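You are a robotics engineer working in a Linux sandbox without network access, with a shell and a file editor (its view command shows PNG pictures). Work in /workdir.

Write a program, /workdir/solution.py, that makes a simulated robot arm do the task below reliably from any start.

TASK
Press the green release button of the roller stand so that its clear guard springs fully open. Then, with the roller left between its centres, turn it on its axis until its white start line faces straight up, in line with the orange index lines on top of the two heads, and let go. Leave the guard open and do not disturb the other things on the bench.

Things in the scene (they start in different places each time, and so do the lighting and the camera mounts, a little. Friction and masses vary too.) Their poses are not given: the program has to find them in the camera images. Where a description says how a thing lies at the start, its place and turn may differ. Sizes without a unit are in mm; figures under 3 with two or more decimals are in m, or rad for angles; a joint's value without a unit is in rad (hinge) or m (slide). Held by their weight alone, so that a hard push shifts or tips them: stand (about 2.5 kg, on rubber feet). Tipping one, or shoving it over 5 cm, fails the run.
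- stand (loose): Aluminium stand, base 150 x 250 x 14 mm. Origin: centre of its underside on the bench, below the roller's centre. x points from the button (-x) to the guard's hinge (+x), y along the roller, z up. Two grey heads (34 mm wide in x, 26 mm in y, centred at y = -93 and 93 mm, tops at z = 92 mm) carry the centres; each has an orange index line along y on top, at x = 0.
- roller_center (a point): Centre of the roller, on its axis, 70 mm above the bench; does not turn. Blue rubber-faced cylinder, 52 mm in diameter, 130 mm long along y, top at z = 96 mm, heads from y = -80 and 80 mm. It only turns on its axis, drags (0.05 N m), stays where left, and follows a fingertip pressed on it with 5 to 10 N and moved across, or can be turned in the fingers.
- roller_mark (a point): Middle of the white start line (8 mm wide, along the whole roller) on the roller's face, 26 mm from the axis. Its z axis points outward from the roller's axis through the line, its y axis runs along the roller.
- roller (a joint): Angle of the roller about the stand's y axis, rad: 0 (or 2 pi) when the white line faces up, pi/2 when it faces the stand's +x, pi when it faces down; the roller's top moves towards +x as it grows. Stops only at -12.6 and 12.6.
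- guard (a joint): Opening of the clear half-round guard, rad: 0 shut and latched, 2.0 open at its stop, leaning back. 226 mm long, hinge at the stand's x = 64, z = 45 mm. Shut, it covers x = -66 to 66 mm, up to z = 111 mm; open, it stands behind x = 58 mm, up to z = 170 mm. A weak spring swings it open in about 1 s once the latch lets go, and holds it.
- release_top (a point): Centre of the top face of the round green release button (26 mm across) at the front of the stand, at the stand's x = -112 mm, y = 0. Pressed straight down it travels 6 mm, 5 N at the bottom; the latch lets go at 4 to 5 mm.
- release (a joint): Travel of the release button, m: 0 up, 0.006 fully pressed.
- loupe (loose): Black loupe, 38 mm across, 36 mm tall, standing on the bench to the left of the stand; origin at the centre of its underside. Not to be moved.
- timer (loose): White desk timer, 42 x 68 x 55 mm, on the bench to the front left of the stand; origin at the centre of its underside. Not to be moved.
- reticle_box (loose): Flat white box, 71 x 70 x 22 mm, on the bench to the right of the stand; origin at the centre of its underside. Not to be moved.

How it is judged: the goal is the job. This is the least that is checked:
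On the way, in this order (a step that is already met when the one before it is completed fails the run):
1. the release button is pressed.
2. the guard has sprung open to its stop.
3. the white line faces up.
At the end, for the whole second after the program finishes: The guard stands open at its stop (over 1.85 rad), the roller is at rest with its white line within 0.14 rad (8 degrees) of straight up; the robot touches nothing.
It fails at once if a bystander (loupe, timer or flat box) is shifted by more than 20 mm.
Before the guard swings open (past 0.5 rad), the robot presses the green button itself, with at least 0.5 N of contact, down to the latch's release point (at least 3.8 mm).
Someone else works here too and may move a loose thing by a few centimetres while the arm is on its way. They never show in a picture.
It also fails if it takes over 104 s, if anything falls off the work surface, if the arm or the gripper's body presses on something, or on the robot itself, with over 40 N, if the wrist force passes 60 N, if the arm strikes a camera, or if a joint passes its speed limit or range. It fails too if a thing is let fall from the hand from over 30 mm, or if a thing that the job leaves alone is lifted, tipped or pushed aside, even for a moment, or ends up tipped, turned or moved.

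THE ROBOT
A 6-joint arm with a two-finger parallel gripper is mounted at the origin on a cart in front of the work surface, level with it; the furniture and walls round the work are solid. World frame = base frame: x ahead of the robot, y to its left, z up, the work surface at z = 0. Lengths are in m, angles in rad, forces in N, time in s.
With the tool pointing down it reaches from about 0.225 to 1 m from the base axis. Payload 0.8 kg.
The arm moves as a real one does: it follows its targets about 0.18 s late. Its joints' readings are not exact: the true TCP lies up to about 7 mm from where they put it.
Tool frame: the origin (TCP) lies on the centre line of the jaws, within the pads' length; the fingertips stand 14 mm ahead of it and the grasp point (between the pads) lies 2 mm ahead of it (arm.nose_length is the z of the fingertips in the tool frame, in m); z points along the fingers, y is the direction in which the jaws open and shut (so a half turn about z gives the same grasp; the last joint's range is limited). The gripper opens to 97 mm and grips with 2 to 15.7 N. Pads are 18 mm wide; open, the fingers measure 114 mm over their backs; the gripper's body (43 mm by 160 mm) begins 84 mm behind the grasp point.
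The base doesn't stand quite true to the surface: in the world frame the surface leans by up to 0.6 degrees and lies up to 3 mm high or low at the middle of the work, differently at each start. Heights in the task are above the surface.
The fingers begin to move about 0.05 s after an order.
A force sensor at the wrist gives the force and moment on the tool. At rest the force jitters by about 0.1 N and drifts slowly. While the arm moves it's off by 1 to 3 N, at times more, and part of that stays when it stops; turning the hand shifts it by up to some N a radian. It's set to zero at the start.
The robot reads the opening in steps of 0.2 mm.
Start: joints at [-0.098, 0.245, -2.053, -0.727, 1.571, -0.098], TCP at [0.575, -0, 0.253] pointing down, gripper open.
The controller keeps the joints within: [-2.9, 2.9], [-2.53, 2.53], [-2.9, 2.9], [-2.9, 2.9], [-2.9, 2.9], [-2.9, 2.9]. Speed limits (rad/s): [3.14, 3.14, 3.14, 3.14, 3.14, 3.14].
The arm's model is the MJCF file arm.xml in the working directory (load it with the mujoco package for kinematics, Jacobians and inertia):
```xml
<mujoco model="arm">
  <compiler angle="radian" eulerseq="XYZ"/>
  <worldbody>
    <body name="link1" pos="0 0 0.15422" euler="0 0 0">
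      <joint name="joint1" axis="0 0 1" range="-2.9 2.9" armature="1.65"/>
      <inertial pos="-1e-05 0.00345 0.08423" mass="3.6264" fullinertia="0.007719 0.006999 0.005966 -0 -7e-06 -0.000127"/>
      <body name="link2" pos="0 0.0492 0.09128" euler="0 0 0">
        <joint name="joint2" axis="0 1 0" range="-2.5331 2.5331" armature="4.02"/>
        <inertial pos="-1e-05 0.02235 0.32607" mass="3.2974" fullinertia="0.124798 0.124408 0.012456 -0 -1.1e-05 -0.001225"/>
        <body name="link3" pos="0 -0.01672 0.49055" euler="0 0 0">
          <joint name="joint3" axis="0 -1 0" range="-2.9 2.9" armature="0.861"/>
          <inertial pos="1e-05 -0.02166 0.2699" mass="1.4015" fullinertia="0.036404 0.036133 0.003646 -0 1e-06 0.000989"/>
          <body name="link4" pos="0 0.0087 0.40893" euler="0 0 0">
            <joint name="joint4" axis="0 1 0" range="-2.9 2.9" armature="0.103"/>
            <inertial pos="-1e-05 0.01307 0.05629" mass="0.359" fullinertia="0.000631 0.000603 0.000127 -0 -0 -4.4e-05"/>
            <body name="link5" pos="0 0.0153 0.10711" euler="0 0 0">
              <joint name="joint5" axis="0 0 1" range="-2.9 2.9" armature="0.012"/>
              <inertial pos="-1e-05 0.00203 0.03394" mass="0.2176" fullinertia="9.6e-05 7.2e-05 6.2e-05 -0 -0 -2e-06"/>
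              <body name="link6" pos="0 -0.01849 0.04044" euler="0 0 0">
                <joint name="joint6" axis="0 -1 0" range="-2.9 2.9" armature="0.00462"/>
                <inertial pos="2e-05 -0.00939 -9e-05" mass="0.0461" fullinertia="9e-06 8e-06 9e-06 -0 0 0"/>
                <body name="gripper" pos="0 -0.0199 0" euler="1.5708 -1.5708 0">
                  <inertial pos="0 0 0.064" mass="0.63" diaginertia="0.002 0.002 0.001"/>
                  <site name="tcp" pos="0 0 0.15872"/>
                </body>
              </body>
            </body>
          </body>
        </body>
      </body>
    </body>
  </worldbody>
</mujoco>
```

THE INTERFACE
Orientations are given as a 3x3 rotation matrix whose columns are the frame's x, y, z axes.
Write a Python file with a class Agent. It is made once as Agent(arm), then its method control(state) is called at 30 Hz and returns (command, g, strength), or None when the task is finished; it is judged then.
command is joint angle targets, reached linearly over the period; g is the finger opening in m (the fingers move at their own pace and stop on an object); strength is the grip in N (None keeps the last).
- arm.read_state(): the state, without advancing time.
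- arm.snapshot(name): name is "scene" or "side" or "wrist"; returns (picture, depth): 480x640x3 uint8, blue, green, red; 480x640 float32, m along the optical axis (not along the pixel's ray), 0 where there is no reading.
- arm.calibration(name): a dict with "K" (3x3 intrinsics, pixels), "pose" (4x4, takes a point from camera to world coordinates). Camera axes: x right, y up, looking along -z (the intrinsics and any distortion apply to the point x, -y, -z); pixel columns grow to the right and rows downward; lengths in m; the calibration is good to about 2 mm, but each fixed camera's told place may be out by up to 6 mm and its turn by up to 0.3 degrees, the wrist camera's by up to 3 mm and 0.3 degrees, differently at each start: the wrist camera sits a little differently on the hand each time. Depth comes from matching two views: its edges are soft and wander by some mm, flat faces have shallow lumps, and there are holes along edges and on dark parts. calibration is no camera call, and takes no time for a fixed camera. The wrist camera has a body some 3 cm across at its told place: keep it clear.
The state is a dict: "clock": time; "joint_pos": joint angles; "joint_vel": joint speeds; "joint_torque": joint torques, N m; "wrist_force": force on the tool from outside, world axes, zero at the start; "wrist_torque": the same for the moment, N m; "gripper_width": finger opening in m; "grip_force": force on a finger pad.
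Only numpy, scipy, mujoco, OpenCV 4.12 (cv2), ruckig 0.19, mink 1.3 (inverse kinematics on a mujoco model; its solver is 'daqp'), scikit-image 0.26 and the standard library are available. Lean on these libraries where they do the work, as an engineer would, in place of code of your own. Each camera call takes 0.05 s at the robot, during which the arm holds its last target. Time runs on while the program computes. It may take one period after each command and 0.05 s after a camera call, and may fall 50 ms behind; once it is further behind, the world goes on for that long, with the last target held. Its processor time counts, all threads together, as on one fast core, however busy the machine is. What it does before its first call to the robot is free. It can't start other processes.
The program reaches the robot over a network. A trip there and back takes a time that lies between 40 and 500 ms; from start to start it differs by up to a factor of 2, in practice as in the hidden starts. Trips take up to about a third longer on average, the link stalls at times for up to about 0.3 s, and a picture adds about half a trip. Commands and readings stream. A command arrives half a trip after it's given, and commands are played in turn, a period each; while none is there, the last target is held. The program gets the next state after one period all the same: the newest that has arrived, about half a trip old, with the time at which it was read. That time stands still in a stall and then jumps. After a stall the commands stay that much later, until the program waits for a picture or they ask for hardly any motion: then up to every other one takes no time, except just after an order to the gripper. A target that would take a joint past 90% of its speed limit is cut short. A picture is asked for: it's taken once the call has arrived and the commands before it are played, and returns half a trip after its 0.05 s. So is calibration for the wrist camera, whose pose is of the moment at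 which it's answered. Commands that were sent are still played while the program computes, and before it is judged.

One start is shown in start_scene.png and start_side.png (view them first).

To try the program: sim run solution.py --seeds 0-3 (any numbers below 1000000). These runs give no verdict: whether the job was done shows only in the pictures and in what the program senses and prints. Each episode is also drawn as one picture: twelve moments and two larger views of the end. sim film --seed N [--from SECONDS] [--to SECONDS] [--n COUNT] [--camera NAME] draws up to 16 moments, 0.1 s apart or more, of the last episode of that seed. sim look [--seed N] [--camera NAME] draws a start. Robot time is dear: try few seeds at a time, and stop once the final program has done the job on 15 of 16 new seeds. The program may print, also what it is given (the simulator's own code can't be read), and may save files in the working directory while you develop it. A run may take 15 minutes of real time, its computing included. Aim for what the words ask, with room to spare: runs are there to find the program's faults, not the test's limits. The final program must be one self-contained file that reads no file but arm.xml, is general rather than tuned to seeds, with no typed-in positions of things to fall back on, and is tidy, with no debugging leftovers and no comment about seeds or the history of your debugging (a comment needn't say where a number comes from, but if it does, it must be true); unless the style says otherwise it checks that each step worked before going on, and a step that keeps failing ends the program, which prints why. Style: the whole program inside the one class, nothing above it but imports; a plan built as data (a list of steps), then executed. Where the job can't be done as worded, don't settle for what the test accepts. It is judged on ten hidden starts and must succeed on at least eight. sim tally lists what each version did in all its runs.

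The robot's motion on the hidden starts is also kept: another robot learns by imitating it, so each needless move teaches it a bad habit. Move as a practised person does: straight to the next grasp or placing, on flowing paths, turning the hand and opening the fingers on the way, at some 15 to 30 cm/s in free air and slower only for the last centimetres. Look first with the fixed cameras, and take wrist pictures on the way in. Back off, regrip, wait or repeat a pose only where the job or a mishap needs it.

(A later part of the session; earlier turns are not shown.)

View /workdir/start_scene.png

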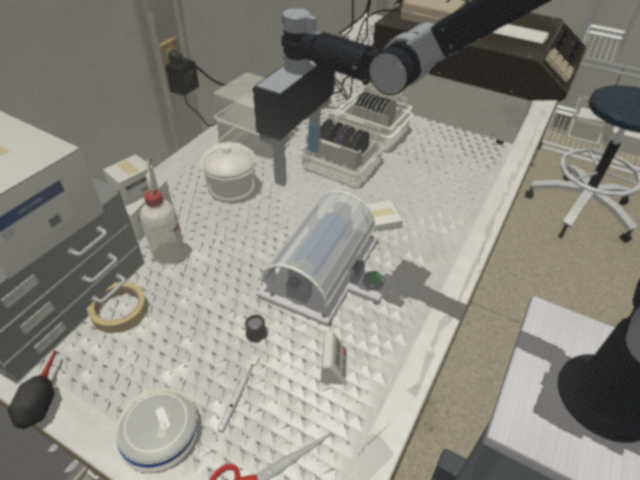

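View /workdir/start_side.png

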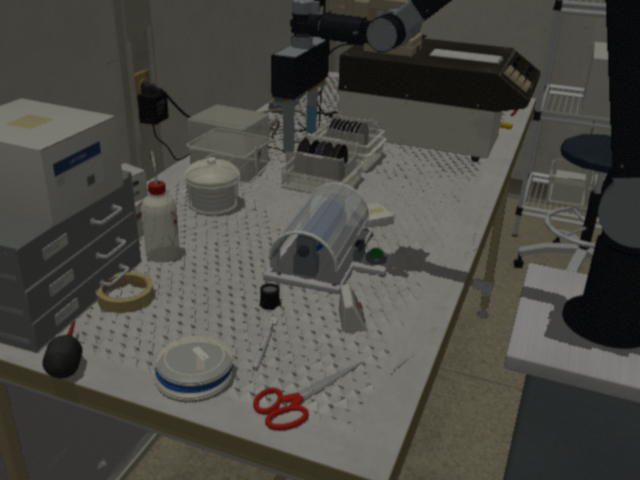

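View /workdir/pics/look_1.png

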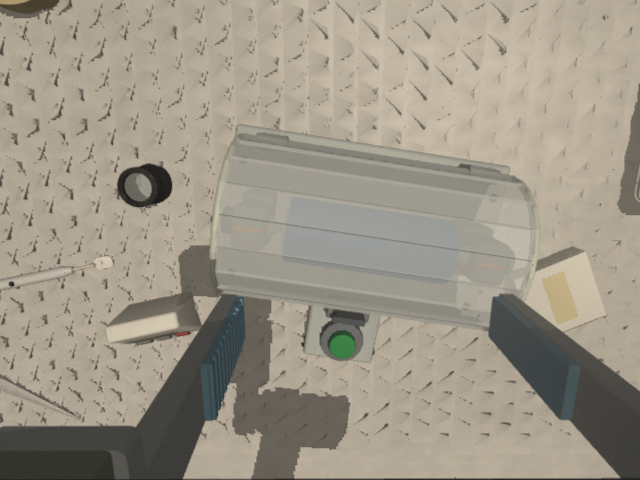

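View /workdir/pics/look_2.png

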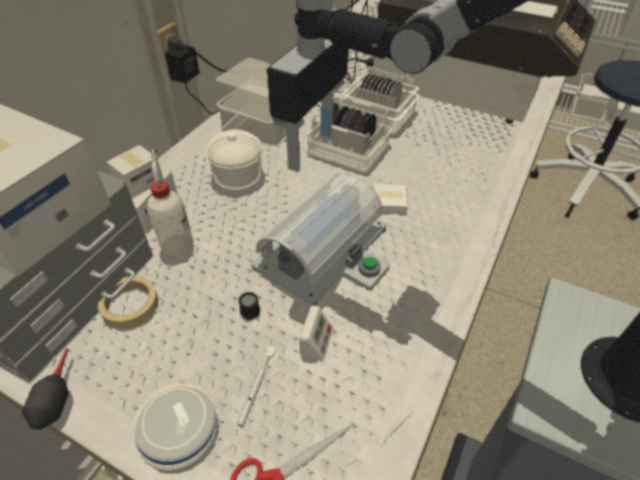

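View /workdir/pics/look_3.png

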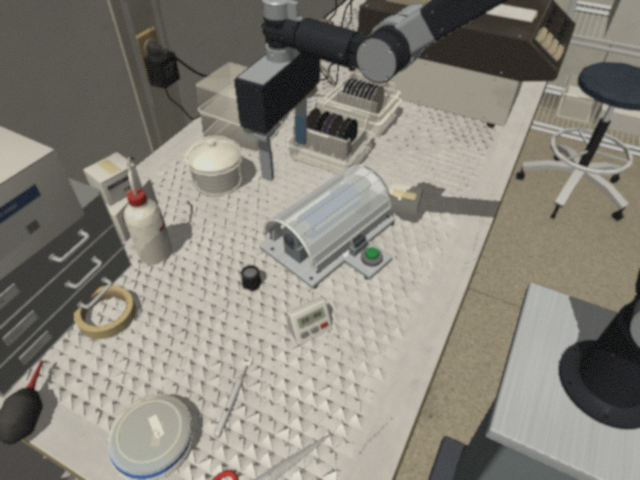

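```bash
mkdir -p /workdir/dev/data; cd /workdir; cat > dev/grab.py <<'E'
import numpy as np, pickle, time, os
class Agent:
    def __init__(s, arm):
        s.arm=arm
        print([a for a in dir(arm) if not a.startswith('_')], arm.nose_length)
    def control(s, st):
        d={'st':st}
        for n in ('scene','side','wrist'):
            t0=s.arm.read_state()['clock']
            im,dp=s.arm.snapshot(n); t1=s.arm.read_state()['clock']; c=s.arm.calibration(n)
            print(n,t0,t1,s.arm.read_state()['clock'])
            d[n]=(im,dp,c)
        k=len(os.listdir('/workdir/dev/data'))
        pickle.dump(d,open(f'/workdir/dev/data/g{k}_{os.getpid()}.pkl','wb'))
        np.set_printoptions(precision=4,suppress=True)
        print(st, d['wrist'][2], d['scene'][2])
        return None
E
sim run dev/grab.py --seeds 0-2; ls dev/data
```

```text
seed 0: ran (2.75 s)
  peaks (forces smoothed over 0.04 s; joint_speed as a share of its limit): {'wrist_N': 0.01, 'joint_speed': 0.0}
  printed:
    ['IKError', 'calibration', 'nose_length', 'read_state', 'snapshot'] 0.014
    scene 0.0 0.2667 0.2667
    side 0.2667 0.6583 0.6583
    wrist 0.6583 1.0833 1.3417
    {'clock': 0.0, 'joint_pos': array([-0.0984,  0.2458, -2.0532, -0.7261,  1.5708, -0.0985]), 'joint_vel': array([ 0.0004, -0.0003, -0.001 , -0.001 , -0.0009,  0.0001]), 'joint_torque': array([ -0.0653, -13.6736,   8.0532,  -1.5159,  -0.004 ,   0.0075]), 'wrist_force': array([0., 0., 0.]), 'wrist_torque': array([-0.    , -0.0005,  0.0003]), 'grip_force': 0.0, 'gripper_width': 0.096489} {'K': array([[417.7331,   0.    , 316.8998],
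           [  0.    , 417.7331, 242.826 ],
           [  0.    ,   0.    ,   1.    ]]), 'pose': array([[-0.0013,  0.9674,  0.2532,  0.6431],
           [-1.    , -0.0013, -0.0004,  0.0224],
           [-0.0001, -0.2532,  0.9674,  0.3903],
           [ 0.    ,  0.    ,  0.    ,  1.    ]])} {'K': array([[487.5954,   0.    , 317.6959],
           [  0.    , 487.5954, 240.2367],
           [  0.    ,   0.    ,   1.    ]]), 'pose': array([[-0.9085,  0.2906, -0.3004,  0.2441],
           [-0.4175, -0.6641,  0.6203,  0.5431],
           [-0.0192,  0.6889,  0.7246,  0.7126],
           [ 0.    ,  0.    ,  0.    ,  1.    ]])}
seed 1: ran (3.03 s)
  peaks (forces smoothed over 0.04 s; joint_speed as a share of its limit): {'wrist_N': 0.01, 'joint_speed': 0.0}
  printed:
    ['IKError', 'calibration', 'nose_length', 'read_state', 'snapshot'] 0.014
    scene 0.0 0.325 0.325
    side 0.325 0.775 0.775
    wrist 0.775 1.3 1.5833
    {'clock': 0.0, 'joint_pos': array([-0.0984,  0.2458, -2.0532, -0.7262,  1.5708, -0.0984]), 'joint_vel': array([-0.0002,  0.0002, -0.0008,  0.0001,  0.0013,  0.0008]), 'joint_torque': array([  0.0109, -13.5774,   8.1072,  -1.516 ,   0.0207,   0.0174]), 'wrist_force': array([0., 0., 0.]), 'wrist_torque': array([0.0053, 0.0035, 0.002 ]), 'grip_force': 0.0, 'gripper_width': 0.096489} {'K': array([[417.7331,   0.    , 316.8998],
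           [  0.    , 417.7331, 242.826 ],
           [  0.    ,   0.    ,   1.    ]]), 'pose': array([[-0.0013,  0.9674,  0.2532,  0.6431],
           [-1.    , -0.0013, -0.0004,  0.0224],
           [-0.0001, -0.2532,  0.9674,  0.3903],
           [ 0.    ,  0.    ,  0.    ,  1.    ]])} {'K': array([[487.5954,   0.    , 317.6959],
           [  0.    , 487.5954, 240.2367],
           [  0.    ,   0.    ,   1.    ]]), 'pose': array([[-0.8801,  0.3473, -0.3237,  0.266 ],
           [-0.4748, -0.6385,  0.6057,  0.5659],
           [ 0.0037,  0.6868,  0.7269,  0.7113],
           [ 0.    ,  0.    ,  0.    ,  1.    ]])}
seed 2: ran (3.17 s)
  peaks (forces smoothed over 0.04 s; joint_speed as a share of its limit): {'wrist_N': 0.01, 'joint_speed': 0.0}
  printed:
    ['IKError', 'calibration', 'nose_length', 'read_state', 'snapshot'] 0.014
    scene 0.0 0.3583 0.3583
    side 0.3583 0.875 0.875
    wrist 0.875 1.3917 1.7083
    {'clock': 0.0, 'joint_pos': array([-0.0984,  0.2458, -2.0532, -0.7261,  1.5708, -0.0984]), 'joint_vel': array([-0.0003, -0.0003,  0.0006,  0.0004,  0.0007, -0.0008]), 'joint_torque': array([ -0.081 , -13.7434,   8.0417,  -1.5156,  -0.0035,  -0.0135]), 'wrist_force': array([0., 0., 0.]), 'wrist_torque': array([-0.0001,  0.0008,  0.0006]), 'grip_force': 0.0, 'gripper_width': 0.096489} {'K': array([[417.7331,   0.    , 316.8998],
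           [  0.    , 417.7331, 242.826 ],
           [  0.    ,   0.    ,   1.    ]]), 'pose': array([[-0.0013,  0.9674,  0.2532,  0.6431],
           [-1.    , -0.0013, -0.0004,  0.0224],
           [-0.0001, -0.2532,  0.9674,  0.3903],
           [ 0.    ,  0.    ,  0.    ,  1.    ]])} {'K': array([[487.5954,   0.    , 317.6959],
           [  0.    , 487.5954, 240.2367],
           [  0.    ,   0.    ,   1.    ]]), 'pose': array([[-0.8878,  0.3336, -0.317 ,  0.238 ],
           [-0.4602, -0.6487,  0.6061,  0.5418],
           [-0.0035,  0.684 ,  0.7295,  0.7181],
           [ 0.    ,  0.    ,  0.    ,  1.    ]])}
3 run
g0_972.pkl
g1_971.pkl
g2_970.pkl
```

```bash
cd /workdir; cat > dev/v.py <<'E'
import numpy as np, pickle, glob, cv2, mujoco
np.set_printoptions(precision=4,suppress=True)
def cloud(dp,c):
    K,T=c['K'],c['pose']; v,u=np.mgrid[:480,:640]
    P=np.stack([(u-K[0,2])/K[0,0]*dp,-(v-K[1,2])/K[1,1]*dp,-dp],-1)
    return P@T[:3,:3].T+T[:3,3]
rows=[]
for f in sorted(glob.glob('dev/data/g*.pkl')):
    d=pickle.load(open(f,'rb')); r=[]
    for n in ('wrist','scene'):
        im,dp,c=d[n]; P=cloud(dp,c)
        z=cv2.applyColorMap(np.clip((P[...,2]+.01)/.14*255,0,255).astype('u1'),cv2.COLORMAP_TURBO); z[dp==0]=0
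        r+= [im,z] if n=='wrist' else [z]
    rows.append(np.hstack(r))
    print(d['side'][2])
cv2.imwrite('dev/o.png',np.vstack(rows))
m=mujoco.MjModel.from_xml_path('arm.xml');D=mujoco.MjData(m);D.qpos[:]=d['st']['joint_pos'];mujoco.mj_forward(m,D)
T=np.eye(4);T[:3,:3]=D.site_xmat[0].reshape(3,3);T[:3,3]=D.site_xpos[0];print(T, np.linalg.inv(T)@d['wrist'][2]['pose'])
E
python dev/v.py
```

View /workdir/dev/o.png

```text
{'K': array([[686.2533,   0.    , 311.3541],
       [  0.    , 686.2533, 234.8933],
       [  0.    ,   0.    ,   1.    ]]), 'pose': array([[-0.9379,  0.1438, -0.3157,  0.1293],
       [-0.3459, -0.4587,  0.8185,  1.1042],
       [-0.0271,  0.8769,  0.48  ,  0.716 ],
       [ 0.    ,  0.    ,  0.    ,  1.    ]])}
{'K': array([[686.2533,   0.    , 311.3541],
       [  0.    , 686.2533, 234.8933],
       [  0.    ,   0.    ,   1.    ]]), 'pose': array([[-0.9452,  0.1582, -0.2856,  0.1315],
       [-0.3265, -0.4544,  0.8288,  1.1146],
       [ 0.0013,  0.8766,  0.4811,  0.7172],
       [ 0.    ,  0.    ,  0.    ,  1.    ]])}
{'K': array([[686.2533,   0.    , 311.3541],
       [  0.    , 686.2533, 234.8933],
       [  0.    ,   0.    ,   1.    ]]), 'pose': array([[-0.9393,  0.1479, -0.3095,  0.1081],
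       [-0.3427, -0.4429,  0.8285,  1.1054],
       [-0.0146,  0.8843,  0.4667,  0.7003],
       [ 0.    ,  0.    ,  0.    ,  1.    ]])}
[[ 1.      0.     -0.002   0.5745]
 [ 0.     -1.      0.0002  0.    ]
 [-0.002  -0.0002 -1.      0.2517]
 [ 0.      0.      0.      1.    ]] [[-0.0014  0.9679  0.2512  0.0683]
 [ 1.      0.0013  0.0002 -0.0224]
 [-0.0001  0.2512 -0.9679 -0.1387]
 [ 0.      0.      0.      1.    ]]
```

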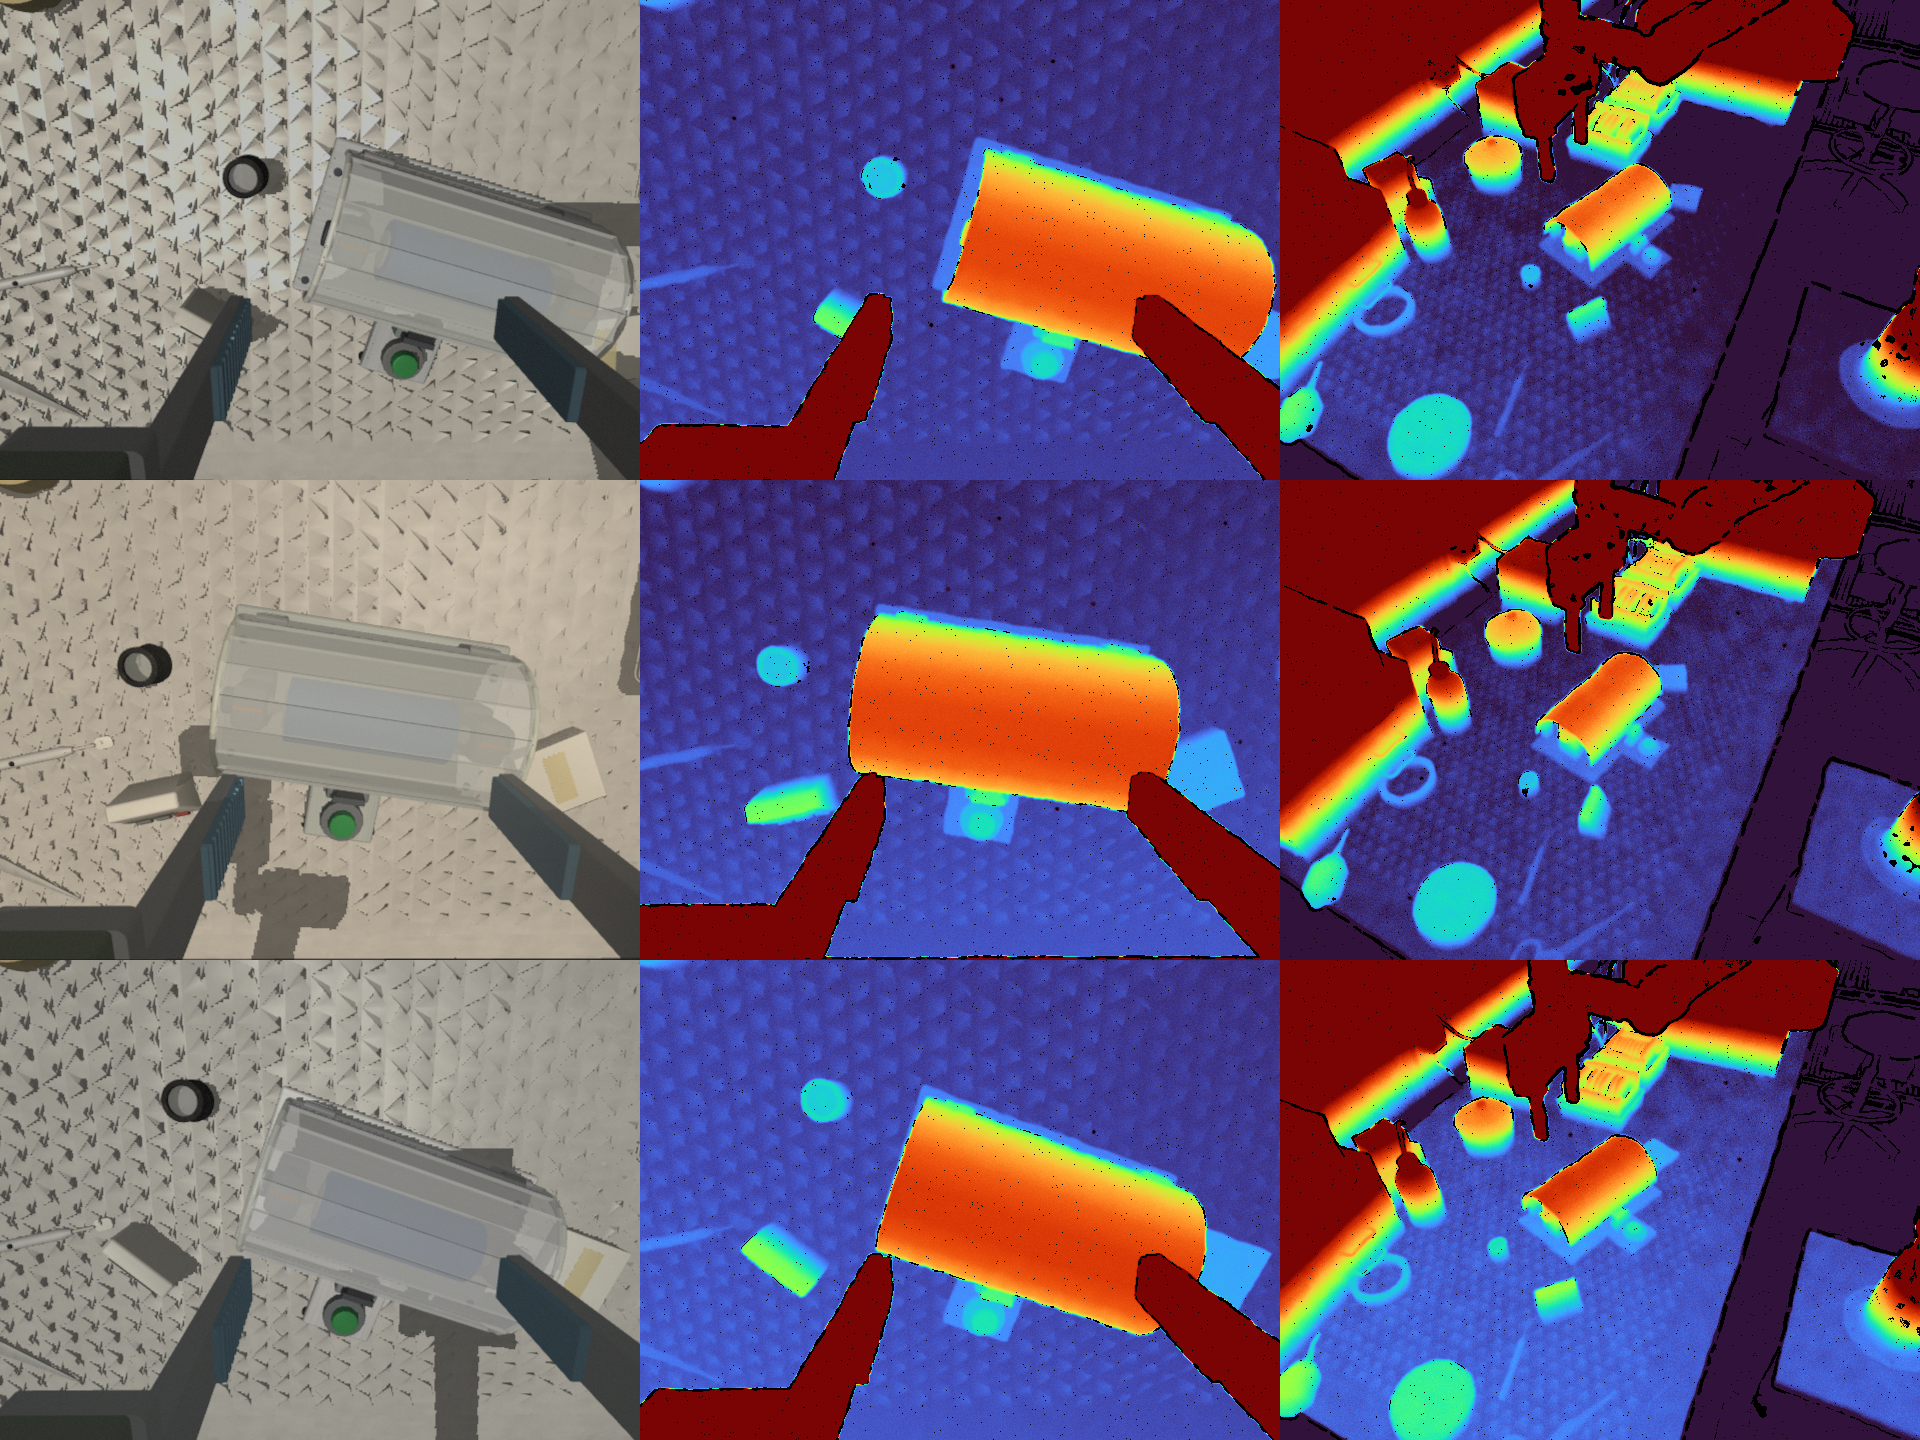

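```bash
cd /workdir; cat > dev/base.py <<'E'
import numpy as np, cv2, mujoco, mink, pickle, os, time
from scipy.optimize import least_squares
from scipy.spatial.transform import Rotation as Rot, Slerp
np.set_printoptions(precision=4,suppress=True,linewidth=200)
def cloud(dp,K,T):
    v,u=np.mgrid[:480,:640]
    P=np.stack([(u-K[0,2])/K[0,0]*dp,-(v-K[1,2])/K[1,1]*dp,-dp],-1)
    return P@T[:3,:3].T+T[:3,3]
def Rz(a): return Rot.from_euler('z',a).as_matrix()
def stand(im,dp,K,T):
    P=cloud(dp,K,T); h=cv2.cvtColor(im,cv2.COLOR_BGR2HSV)
    m=cv2.inRange(h,(50,90,35),(85,255,255))>0
    m&=(dp>0)&(P[...,2]>0.01)&(P[...,2]<0.07)
    n,lab,s,c=cv2.connectedComponentsWithStats(m.astype('u1'))
    k=1+np.argmax(s[1:,4]); b=np.median(P[lab==k],0); b[:2]=P[lab==k].mean(0)[:2]
    Q=P[::3,::3][dp[::3,::3]>0]; Q=Q[(np.linalg.norm(Q[:,:2]-b[:2],axis=1)<.22)&(Q[:,2]>.065)&(Q[:,2]<.125)]
    def res(p,Q):
        L=(Q-[p[0],p[1],p[2]])@Rz(p[3]); return np.hypot(L[:,0],L[:,2]-.045)-.066,L
    best=max(((np.sum((abs(r)<.007)&(abs(L[:,1])<.11)),y) for y in np.arange(-3.14,3.14,.06) for r,L in [res([b[0]+.112*np.cos(y),b[1]+.112*np.sin(y),0,y],Q[::4])]))
    y=best[1];p=np.array([b[0]+.112*np.cos(y),b[1]+.112*np.sin(y),0,y])
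    for it in range(2):
        r,L=res(p,Q);S=Q[(abs(r)<.008)&(abs(L[:,1])<.1)]
        p=least_squares(lambda p:np.r_[res(p,S)[0],30*((b-p[:3])@Rz(p[3]))[1]],p,loss='soft_l1',f_scale=.002).x
    print('area',s[k,4],'btn',b,'p',p,'btn local',(b-p[:3])@Rz(p[3]),len(S),res(p,S)[0].std(), np.median(h[lab==k],0))
    return p,b
E
cat > dev/t.py <<'E'
import sys;sys.path.insert(0,'dev')
from base import *
import glob
for f in sorted(glob.glob('dev/data/g*.pkl')):
    d=pickle.load(open(f,'rb'))
    for n in ('scene','side','wrist'):
        im,dp,c=d[n];t=time.time();stand(im,dp,c['K'],c['pose'])
    print(time.time()-t)
E
python dev/t.py
cp dev/base.py dev/exp1.py; cat >> dev/exp1.py <<'E'
class Agent:
    def __init__(s,arm):
        s.arm=arm; s.m=mujoco.MjModel.from_xml_path('arm.xml'); s.c=mink.Configuration(s.m); s.task=mink.FrameTask('tcp','site',1,1)
        s.gen=s.run(); s.log=[]; s.pics=[]; s.g=.097; s.tag=''
    def fk(s,q):
        s.c.update(q); return s.c.get_transform_frame_to_world('tcp','site').as_matrix()
    def ik(s,T):
        s.c.update(s.q); s.task.set_target(mink.SE3.from_matrix(T))
        for i in range(3): s.c.integrate_inplace(mink.solve_ik(s.c,[s.task],1,'daqp',1e-6,limits=[]),1)
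        return s.c.q.copy()
    def control(s,st):
        s.st=st
        try: T=next(s.gen)
        except StopIteration:
            pickle.dump((s.log,s.pics),open(f'/workdir/dev/data/e{int(time.time())}_{os.getpid()}.pkl','wb')); return None
        s.T=T; s.q=s.ik(T); s.log.append((s.tag,st,T,s.fk(st['joint_pos']))); return s.q,s.g,10
    def snap(s,n):
        im,dp=s.arm.snapshot(n); st=s.arm.read_state(); c=s.arm.calibration(n); s.pics.append((n,im,dp,c,st)); return im,dp,c['K'],c['pose']
    def move(s,p,R,t):
        T0=s.T.copy(); sl=Slerp([0,1],Rot.from_matrix([T0[:3,:3],R])); n=int(t*30)
        for i in range(1,n+1):
            u=i/n;u=u**3*(10-15*u+6*u*u);T=np.eye(4);T[:3,:3]=sl(u).as_matrix();T[:3,3]=T0[:3,3]+u*(p-T0[:3,3]);yield T
    def hold(s,t):
        for i in range(int(t*30)): yield s.T
    def down(s,v,F,dmax):
        f0=s.st['wrist_force'].copy(); z=s.T[2,3]
        while s.st['wrist_force'][2]-f0[2]<F and z-s.T[2,3]<dmax:
            T=s.T.copy();T[2,3]-=v/30;yield T
    def run(s):
        s.q=s.st['joint_pos'].copy(); s.T=s.fk(s.q)
        p,b=stand(*s.snap('scene')); R=Rz(p[3])@np.diag([1,-1,-1]); s.g=0
        yield from s.move(b+[0,0,.09],R,1.3); yield from s.hold(.3)
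        p,b=stand(*s.snap('wrist')); R=Rz(p[3])@np.diag([1,-1,-1])
        yield from s.move(b+[0,0,.02],R,.8); yield from s.hold(.5)
        s.tag='btn'; yield from s.down(.006,7,.018); yield from s.hold(1.5); s.snap('wrist'); s.tag=''
        yield from s.move(b+[0,0,.11],R,.9); yield from s.hold(.3)
        for n in ('wrist','scene','side'): s.snap(n)
        c=p[:3]+[0,0,.096+.014]; X=Rz(p[3])[:,0]
        yield from s.move(c+[0,0,.04],R,1); yield from s.hold(.3); s.snap('wrist')
        yield from s.move(c+[0,0,.005]-X*.008,R,.7); yield from s.hold(.5)
        s.tag='roll'; yield from s.down(.003,6,.012); yield from s.hold(1); s.tag='drag'
        yield from s.move(s.T[:3,3]+X*.02,R,1.5); yield from s.hold(.5); s.tag='up'
        yield from s.move(s.T[:3,3]+[0,0,.04],R,.8); yield from s.hold(.3); s.snap('wrist')
E
sim run dev/exp1.py --seeds 0
```

```text
area 113 btn [ 0.4328 -0.0521  0.0255] p [ 0.5413 -0.0833 -0.0098 -0.28  ] btn local [-0.1129 -0.      0.0353] 481 0.0013787751904823064 [ 66. 152. 127.]
area 92 btn [ 0.4434 -0.0552  0.0211] p [ 0.5523 -0.0864 -0.0089 -0.2788] btn local [-0.1134  0.      0.03  ] 299 0.002230991077449983 [ 69.  217.5  86. ]
area 565 btn [ 0.4297 -0.0605  0.0332] p [ 0.5349 -0.0917 -0.0036 -0.288 ] btn local [-0.1098  0.      0.0367] 3799 0.0007561355535071037 [ 66. 142. 109.]
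0.05521988868713379
area 118 btn [0.4597 0.0004 0.0286] p [ 0.5713 -0.016  -0.0055 -0.146 ] btn local [-0.1128 -0.      0.0341] 539 0.0014529135572021797 [ 65.  154.  137.5]
area 103 btn [0.4532 0.0022 0.0345] p [ 0.5663 -0.0137 -0.0006 -0.1401] btn local [-0.1142 -0.      0.0351] 346 0.002307064180333711 [ 67. 210.  84.]
area 564 btn [ 0.4516 -0.0005  0.0354] p [ 0.5603 -0.017  -0.0025 -0.1502] btn local [-0.11   -0.      0.0379] 4586 0.0007548054070368436 [ 64. 134. 126.]
0.0516657829284668
area 98 btn [0.4344 0.0006 0.0381] p [ 0.5413 -0.0379  0.0014 -0.345 ] btn local [-0.1137 -0.      0.0367] 597 0.0014420172905435743 [ 65. 120. 134.]
area 108 btn [0.4397 0.002  0.0257] p [ 0.5445 -0.0325 -0.0068 -0.3183] btn local [-0.1104 -0.      0.0325] 344 0.002340449282738897 [ 68.  214.5  76.5]
area 581 btn [ 0.4358 -0.0033  0.0368] p [ 0.5395 -0.0398 -0.0002 -0.338 ] btn local [-0.11  -0.     0.037] 4255 0.0006976279749614401 [ 66. 142. 110.]
0.05688214302062988
seed 0: ran (22.42 s, 0.07 s of it while the program computed)
  peaks (forces smoothed over 0.04 s; joint_speed as a share of its limit): {'wrist_N': 35.86, 'joint_speed': 0.24}
  printed:
    area 98 btn [0.4344 0.0006 0.0381] p [ 0.5413 -0.0379  0.0014 -0.345 ] btn local [-0.1137 -0.      0.0367] 597 0.0014420172905435743 [ 65. 120. 134.]
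    area 1512 btn [ 0.4346 -0.0025  0.0359] p [ 0.5394 -0.039  -0.0012 -0.3347] btn local [-0.111  -0.      0.0371] 10077 0.0006790220800528412 [ 66. 135.  66.]
seed 0 drawn, picture: /workdir/pics/film_4_0.png
1 run
```

```bash
cd /workdir; cat > dev/l.py <<'E'
import sys;sys.path.insert(0,'dev')
from base import *
import glob
log,pics=pickle.load(open(sorted(glob.glob('dev/data/e*.pkl'))[-1],'rb'))
for i,(tag,st,T,M) in enumerate(log):
    if tag and i%3==0: print(tag,'%.2f'%st['clock'],np.round(T[:3,3]*1e3,2),np.round((M-T)[:3,3]*1e3,2),np.round(st['wrist_force'],2),st['gripper_width'])
ims=[p[1] for p in pics[1:]]+[pics[0][1]]
cv2.imwrite('dev/o.png',np.vstack([np.hstack(ims[i:i+3]) for i in (0,3,5)]))
E
python dev/l.py
```

View /workdir/dev/o.png

View /workdir/pics/film_4_0.png

```text
btn 3.98 [434.61  -2.54  55.67] [-0.06 -0.    0.75] [-0.11  0.05  0.12] 0.00045300000000000006
btn 4.08 [434.61  -2.54  55.07] [ 0.19 -0.06  1.39] [0.08 0.15 0.11] 0.00045300000000000006
btn 4.16 [434.61  -2.54  54.47] [ 0.24 -0.04  1.96] [ 0.07 -0.04 -0.01] 0.00045300000000000006
btn 4.28 [434.61  -2.54  53.87] [ 0.23 -0.02  2.38] [ 0.21  0.17 -0.11] 0.00045300000000000006
btn 4.39 [434.61  -2.54  53.27] [ 0.2  -0.03  2.74] [-0.01  0.22 -0.23] 0.00045300000000000006
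btn 4.48 [434.61  -2.54  52.67] [ 0.18 -0.03  2.9 ] [ 0.16  0.25 -0.23] 0.00045300000000000006
btn 4.59 [434.61  -2.54  52.07] [ 0.13 -0.04  2.8 ] [ 0.34  0.   -0.24] 0.00045300000000000006
btn 4.68 [434.61  -2.54  51.47] [ 0.13 -0.01  2.81] [-0.13 -0.33  0.08] 0.00045300000000000006
btn 4.79 [434.61  -2.54  50.87] [ 0.13 -0.03  2.77] [ 0.   -0.1  -0.21] 0.00045300000000000006
btn 4.88 [434.61  -2.54  50.27] [ 0.16 -0.04  2.82] [ 0.14 -0.18 -0.04] 0.00045300000000000006
btn 4.99 [434.61  -2.54  49.67] [ 0.15 -0.02  2.8 ] [ 0.26 -0.06 -0.22] 0.00045300000000000006
btn 5.08 [434.61  -2.54  49.07] [ 0.19 -0.04  2.89] [ 0.12 -0.1  -0.34] 0.00045300000000000006
btn 5.18 [434.61  -2.54  48.47] [ 0.16 -0.05  3.03] [ 0.03 -0.45  1.82] 0.00045300000000000006
btn 5.29 [434.61  -2.54  47.87] [ 0.15 -0.03  3.11] [ 0.4  -0.35  2.26] 0.00045300000000000006
btn 5.38 [434.61  -2.54  47.27] [ 0.15 -0.02  3.19] [0.4  0.09 2.57] 0.00045300000000000006
btn 5.48 [434.61  -2.54  46.67] [ 0.15 -0.03  3.11] [ 0.58 -0.26  2.98] 0.00045300000000000006
btn 5.59 [434.61  -2.54  46.07] [ 0.16 -0.01  3.05] [0.56 0.01 3.39] 0.00045300000000000006
btn 5.68 [434.61  -2.54  45.47] [ 0.14 -0.03  3.08] [ 1.06 -0.02  3.84] 0.00045300000000000006
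btn 5.79 [434.61  -2.54  44.87] [ 0.14 -0.01  3.02] [ 1.17 -0.28  4.2 ] 0.00045300000000000006
btn 5.88 [434.61  -2.54  44.27] [ 0.11 -0.02  3.04] [ 1.71 -0.15  4.  ] 0.00045300000000000006
btn 5.95 [434.61  -2.54  43.67] [ 0.12 -0.01  3.23] [ 2.01 -0.11  4.03] 0.00045300000000000006
btn 6.08 [434.61  -2.54  43.07] [ 0.13 -0.01  3.09] [1.7  0.37 4.4 ] 0.00045300000000000006
btn 6.18 [434.61  -2.54  42.67] [ 0.18 -0.01  2.91] [-0.66  0.52  9.46] 0.00045300000000000006
btn 6.28 [434.61  -2.54  42.67] [ 0.23 -0.01  2.81] [-4.37  0.85 15.96] 0.00045300000000000006
btn 6.39 [434.61  -2.54  42.67] [ 0.24 -0.02  2.7 ] [-6.56  1.08 22.34] 0.00045300000000000006
btn 6.47 [434.61  -2.54  42.67] [ 0.2  -0.    2.59] [-8.59  1.48 27.27] 0.00045300000000000006
btn 6.59 [434.61  -2.54  42.67] [ 0.23 -0.04  2.53] [-10.44   1.58  32.24] 0.00045300000000000006
btn 6.67 [434.61  -2.54  42.67] [ 0.26 -0.02  2.52] [-10.7    1.58  33.18] 0.00045300000000000006
btn 6.79 [434.61  -2.54  42.67] [ 0.25 -0.02  2.53] [-10.89   1.69  33.5 ] 0.00045300000000000006
btn 6.87 [434.61  -2.54  42.67] [ 0.24 -0.02  2.51] [-10.98   1.71  33.52] 0.00045300000000000006
btn 6.97 [434.61  -2.54  42.67] [ 0.23 -0.02  2.51] [-10.98   1.74  33.57] 0.00045300000000000006
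btn 7.08 [434.61  -2.54  42.67] [ 0.23 -0.    2.52] [-10.9   1.7  33.5] 0.00045300000000000006
btn 7.18 [434.61  -2.54  42.67] [ 0.25 -0.    2.52] [-11.06   1.76  33.58] 0.00045300000000000006
btn 7.27 [434.61  -2.54  42.67] [ 0.23 -0.01  2.51] [-11.1    1.73  33.54] 0.00045300000000000006
btn 7.39 [434.61  -2.54  42.67] [ 0.24 -0.02  2.51] [-11.    1.7  33.6] 0.00045300000000000006
btn 7.47 [434.61  -2.54  42.67] [ 0.25 -0.02  2.52] [-10.99   1.64  33.58] 0.00045300000000000006
btn 7.58 [434.61  -2.54  42.67] [ 0.25 -0.01  2.52] [-10.92   1.7   33.59] 0.00045300000000000006
roll 14.18 [531.89 -36.37 113.69] [ 0.23 -1.3   0.51] [0.13 0.22 0.03] 0.00045300000000000006
roll 14.29 [531.89 -36.37 113.39] [ 0.2  -1.29  0.8 ] [ 0.12  0.29 -0.01] 0.00045300000000000006
roll 14.35 [531.89 -36.37 113.09] [ 0.16 -1.3   1.05] [ 0.12  0.15 -0.01] 0.00045300000000000006
roll 14.48 [531.89 -36.37 112.79] [ 0.04 -1.1   1.2 ] [0.07 0.07 0.11] 0.00045300000000000006
roll 14.57 [531.89 -36.37 112.49] [ 0.03 -0.63  1.4 ] [ 0.07 -0.14  0.05] 0.00045300000000000006
roll 14.68 [531.89 -36.37 112.19] [ 0.03 -0.27  1.46] [ 0.22  0.   -0.27] 0.00045300000000000006
roll 14.79 [531.89 -36.37 111.89] [ 0.01 -0.07  1.38] [ 0.19 -0.05 -0.17] 0.00045300000000000006
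roll 14.89 [531.89 -36.37 111.59] [ 0.02 -0.    1.39] [ 0.17 -0.23 -0.19] 0.00045300000000000006
roll 14.99 [531.89 -36.37 111.29] [0.01 0.03 1.36] [ 0.16 -0.05 -0.18] 0.00045300000000000006
roll 15.07 [531.89 -36.37 110.99] [0.01 0.02 1.41] [ 0.12 -0.06  0.  ] 0.00045300000000000006
roll 15.17 [531.89 -36.37 110.69] [0.01 0.04 1.44] [-0.14 -0.02 -0.04] 0.00045300000000000006
roll 15.29 [531.89 -36.37 110.39] [-0.01  0.05  1.35] [ 0.11 -0.07 -0.07] 0.00045300000000000006
roll 15.38 [531.89 -36.37 110.09] [-0.01  0.04  1.41] [ 0.22 -0.37 -0.03] 0.00045300000000000006
roll 15.48 [531.89 -36.37 109.79] [0.03 0.03 1.4 ] [-0.11 -0.22  0.02] 0.00045300000000000006
roll 15.58 [531.89 -36.37 109.49] [0.02 0.03 1.41] [ 0.13 -0.52 -0.15] 0.00045300000000000006
roll 15.67 [531.89 -36.37 109.19] [0.   0.05 1.44] [ 0.52 -0.26 -0.32] 0.00045300000000000006
roll 15.78 [531.89 -36.37 108.89] [0.01 0.05 1.39] [ 0.56 -0.   -0.22] 0.00045300000000000006
roll 15.88 [531.89 -36.37 108.59] [0.01 0.03 1.4 ] [ 0.33 -0.01 -0.08] 0.00045300000000000006
roll 15.98 [531.89 -36.37 108.29] [0.07 0.04 1.56] [-1.3   0.42  2.52] 0.00045300000000000006
roll 16.07 [531.89 -36.37 107.99] [0.11 0.01 1.81] [-2.04  0.34  4.19] 0.00045300000000000006
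roll 16.17 [531.89 -36.37 107.69] [ 0.33 -0.05  2.07] [-2.47  0.08  5.9 ] 0.00045300000000000006
roll 16.29 [531.89 -36.37 107.69] [ 0.6  -0.16  2.04] [-2.66 -0.45  7.58] 0.00045300000000000006
roll 16.39 [531.89 -36.37 107.69] [ 0.82 -0.21  2.01] [-3.23 -0.87  8.84] 0.00045300000000000006
roll 16.47 [531.89 -36.37 107.69] [ 1.   -0.27  2.02] [-3.02 -0.63  9.58] 0.00045300000000000006
roll 16.56 [531.89 -36.37 107.69] [ 1.19 -0.35  2.01] [-2.94 -0.74 10.4 ] 0.00045300000000000006
roll 16.68 [531.89 -36.37 107.69] [ 1.32 -0.38  2.02] [-3.04 -0.62 10.88] 0.00045300000000000006
roll 16.78 [531.89 -36.37 107.69] [ 1.36 -0.4   2.02] [-2.99 -0.7  10.94] 0.00045300000000000006
roll 16.86 [531.89 -36.37 107.69] [ 1.34 -0.42  1.99] [-2.92 -0.7  10.96] 0.00045300000000000006
roll 16.98 [531.89 -36.37 107.69] [ 1.38 -0.39  2.02] [-2.84 -0.68 11.02] 0.00045300000000000006
roll 17.07 [531.89 -36.37 107.69] [ 1.38 -0.38  2.01] [-2.97 -0.63 10.9 ] 0.00045300000000000006
roll 17.17 [531.89 -36.37 107.69] [ 1.38 -0.42  2.03] [-2.95 -0.74 10.99] 0.00045300000000000006
drag 17.27 [531.94 -36.38 107.69] [ 1.34 -0.39  2.03] [-2.92 -0.66 10.91] 0.00045300000000000006
drag 17.38 [532.25 -36.49 107.69] [ 1.03 -0.26  2.03] [-2.85 -0.75 10.95] 0.00045300000000000006
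drag 17.49 [532.98 -36.75 107.69] [ 0.29 -0.03  2.02] [-2.92 -0.77 10.91] 0.00045300000000000006
drag 17.59 [534.19 -37.17 107.69] [-0.93  0.41  2.  ] [-2.89 -0.68 10.89] 0.00045300000000000006
drag 17.68 [535.85 -37.75 107.69] [-2.58  0.97  2.01] [-3.02 -0.71 10.89] 0.00045300000000000006
drag 17.79 [537.89 -38.45 107.69] [-4.63  1.69  2.01] [-2.97 -0.74 10.85] 0.00045300000000000006
drag 17.88 [540.16 -39.24 107.69] [-6.83  2.44  1.98] [-3.05 -0.72 13.27] 0.00045300000000000006
drag 17.99 [542.51 -40.06 107.69] [-9.06  3.22  1.9 ] [-3.93 -0.68 17.83] 0.00045300000000000006
drag 18.08 [544.78 -40.85 107.69] [-10.14   3.61   2.02] [-2.94 -1.24 15.69] 0.00045300000000000006
drag 18.19 [546.82 -41.56 107.69] [-10.14   3.65   2.06] [-3.76 -3.46 15.46] 0.00045300000000000006
drag 18.29 [548.48 -42.13 107.69] [-9.82  3.57  2.07] [-3.35 -4.3  16.29] 0.00045300000000000006
drag 18.39 [549.69 -42.55 107.69] [-8.85  3.26  2.09] [-4.08 -5.32 17.14] 0.00045300000000000006
drag 18.49 [550.42 -42.81 107.69] [-7.35  2.77  2.13] [-4.53 -6.54 17.26] 0.00045300000000000006
drag 18.57 [550.73 -42.92 107.69] [-6.1   2.38  2.14] [-5.07 -7.09 17.83] 0.00045300000000000006
drag 18.68 [550.78 -42.94 107.69] [-4.1   1.7   2.19] [-4.75 -7.2  17.1 ] 0.00045300000000000006
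drag 18.79 [550.78 -42.94 107.69] [-2.28  1.09  2.16] [-4.08 -7.05 16.34] 0.00045300000000000006
drag 18.89 [550.78 -42.94 107.69] [-1.29  0.74  2.05] [-3.29 -7.39 15.41] 0.00045300000000000006
drag 18.98 [550.78 -42.94 107.69] [-0.71  0.52  2.01] [-3.   -7.64 14.79] 0.00045300000000000006
drag 19.09 [550.78 -42.94 107.69] [-0.37  0.43  2.01] [-2.85 -7.74 14.6 ] 0.00045300000000000006
drag 19.19 [550.78 -42.94 107.69] [-0.27  0.4   2.  ] [-2.89 -7.46 14.67] 0.00045300000000000006
up 19.28 [550.78 -42.94 108.33] [-0.24  0.38  1.36] [-2.88 -7.46 14.63] 0.00045300000000000006
up 19.38 [550.78 -42.94 111.83] [-0.25  0.4  -2.13] [-2.87 -7.4  14.65] 0.00045300000000000006
up 19.46 [550.78 -42.94 118.7 ] [-0.24  0.4  -9.01] [-2.85 -7.46 14.64] 0.00045300000000000006
up 19.57 [550.78 -42.94 127.69] [ -0.23   0.39 -18.  ] [-2.71 -7.45 14.62] 0.00045300000000000006
up 19.69 [550.78 -42.94 136.68] [ -0.23   0.39 -27.05] [-2.65 -7.61 16.04] 0.00045300000000000006
up 19.77 [550.78 -42.94 143.55] [ -0.16   0.36 -33.97] [-1.74 -7.78 16.32] 0.00045300000000000006
up 19.89 [550.78 -42.94 147.05] [ -2.3    2.02 -36.95] [-0.14 -0.41 -0.11] 0.00045300000000000006
up 19.96 [550.78 -42.94 147.69] [ -4.13   2.89 -35.47] [ 0.17 -0.03 -0.1 ] 0.00045300000000000006
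up 20.05 [550.78 -42.94 147.69] [ -4.65   3.06 -27.74] [-0.15 -0.47 -1.25] 0.00045300000000000006
up 20.18 [550.78 -42.94 147.69] [ -1.76   2.46 -12.92] [ 0.15 -0.42  0.33] 0.00045300000000000006
up 20.28 [550.78 -42.94 147.69] [-0.59  1.46 -5.3 ] [ 0.24 -0.58  0.38] 0.00045300000000000006
```

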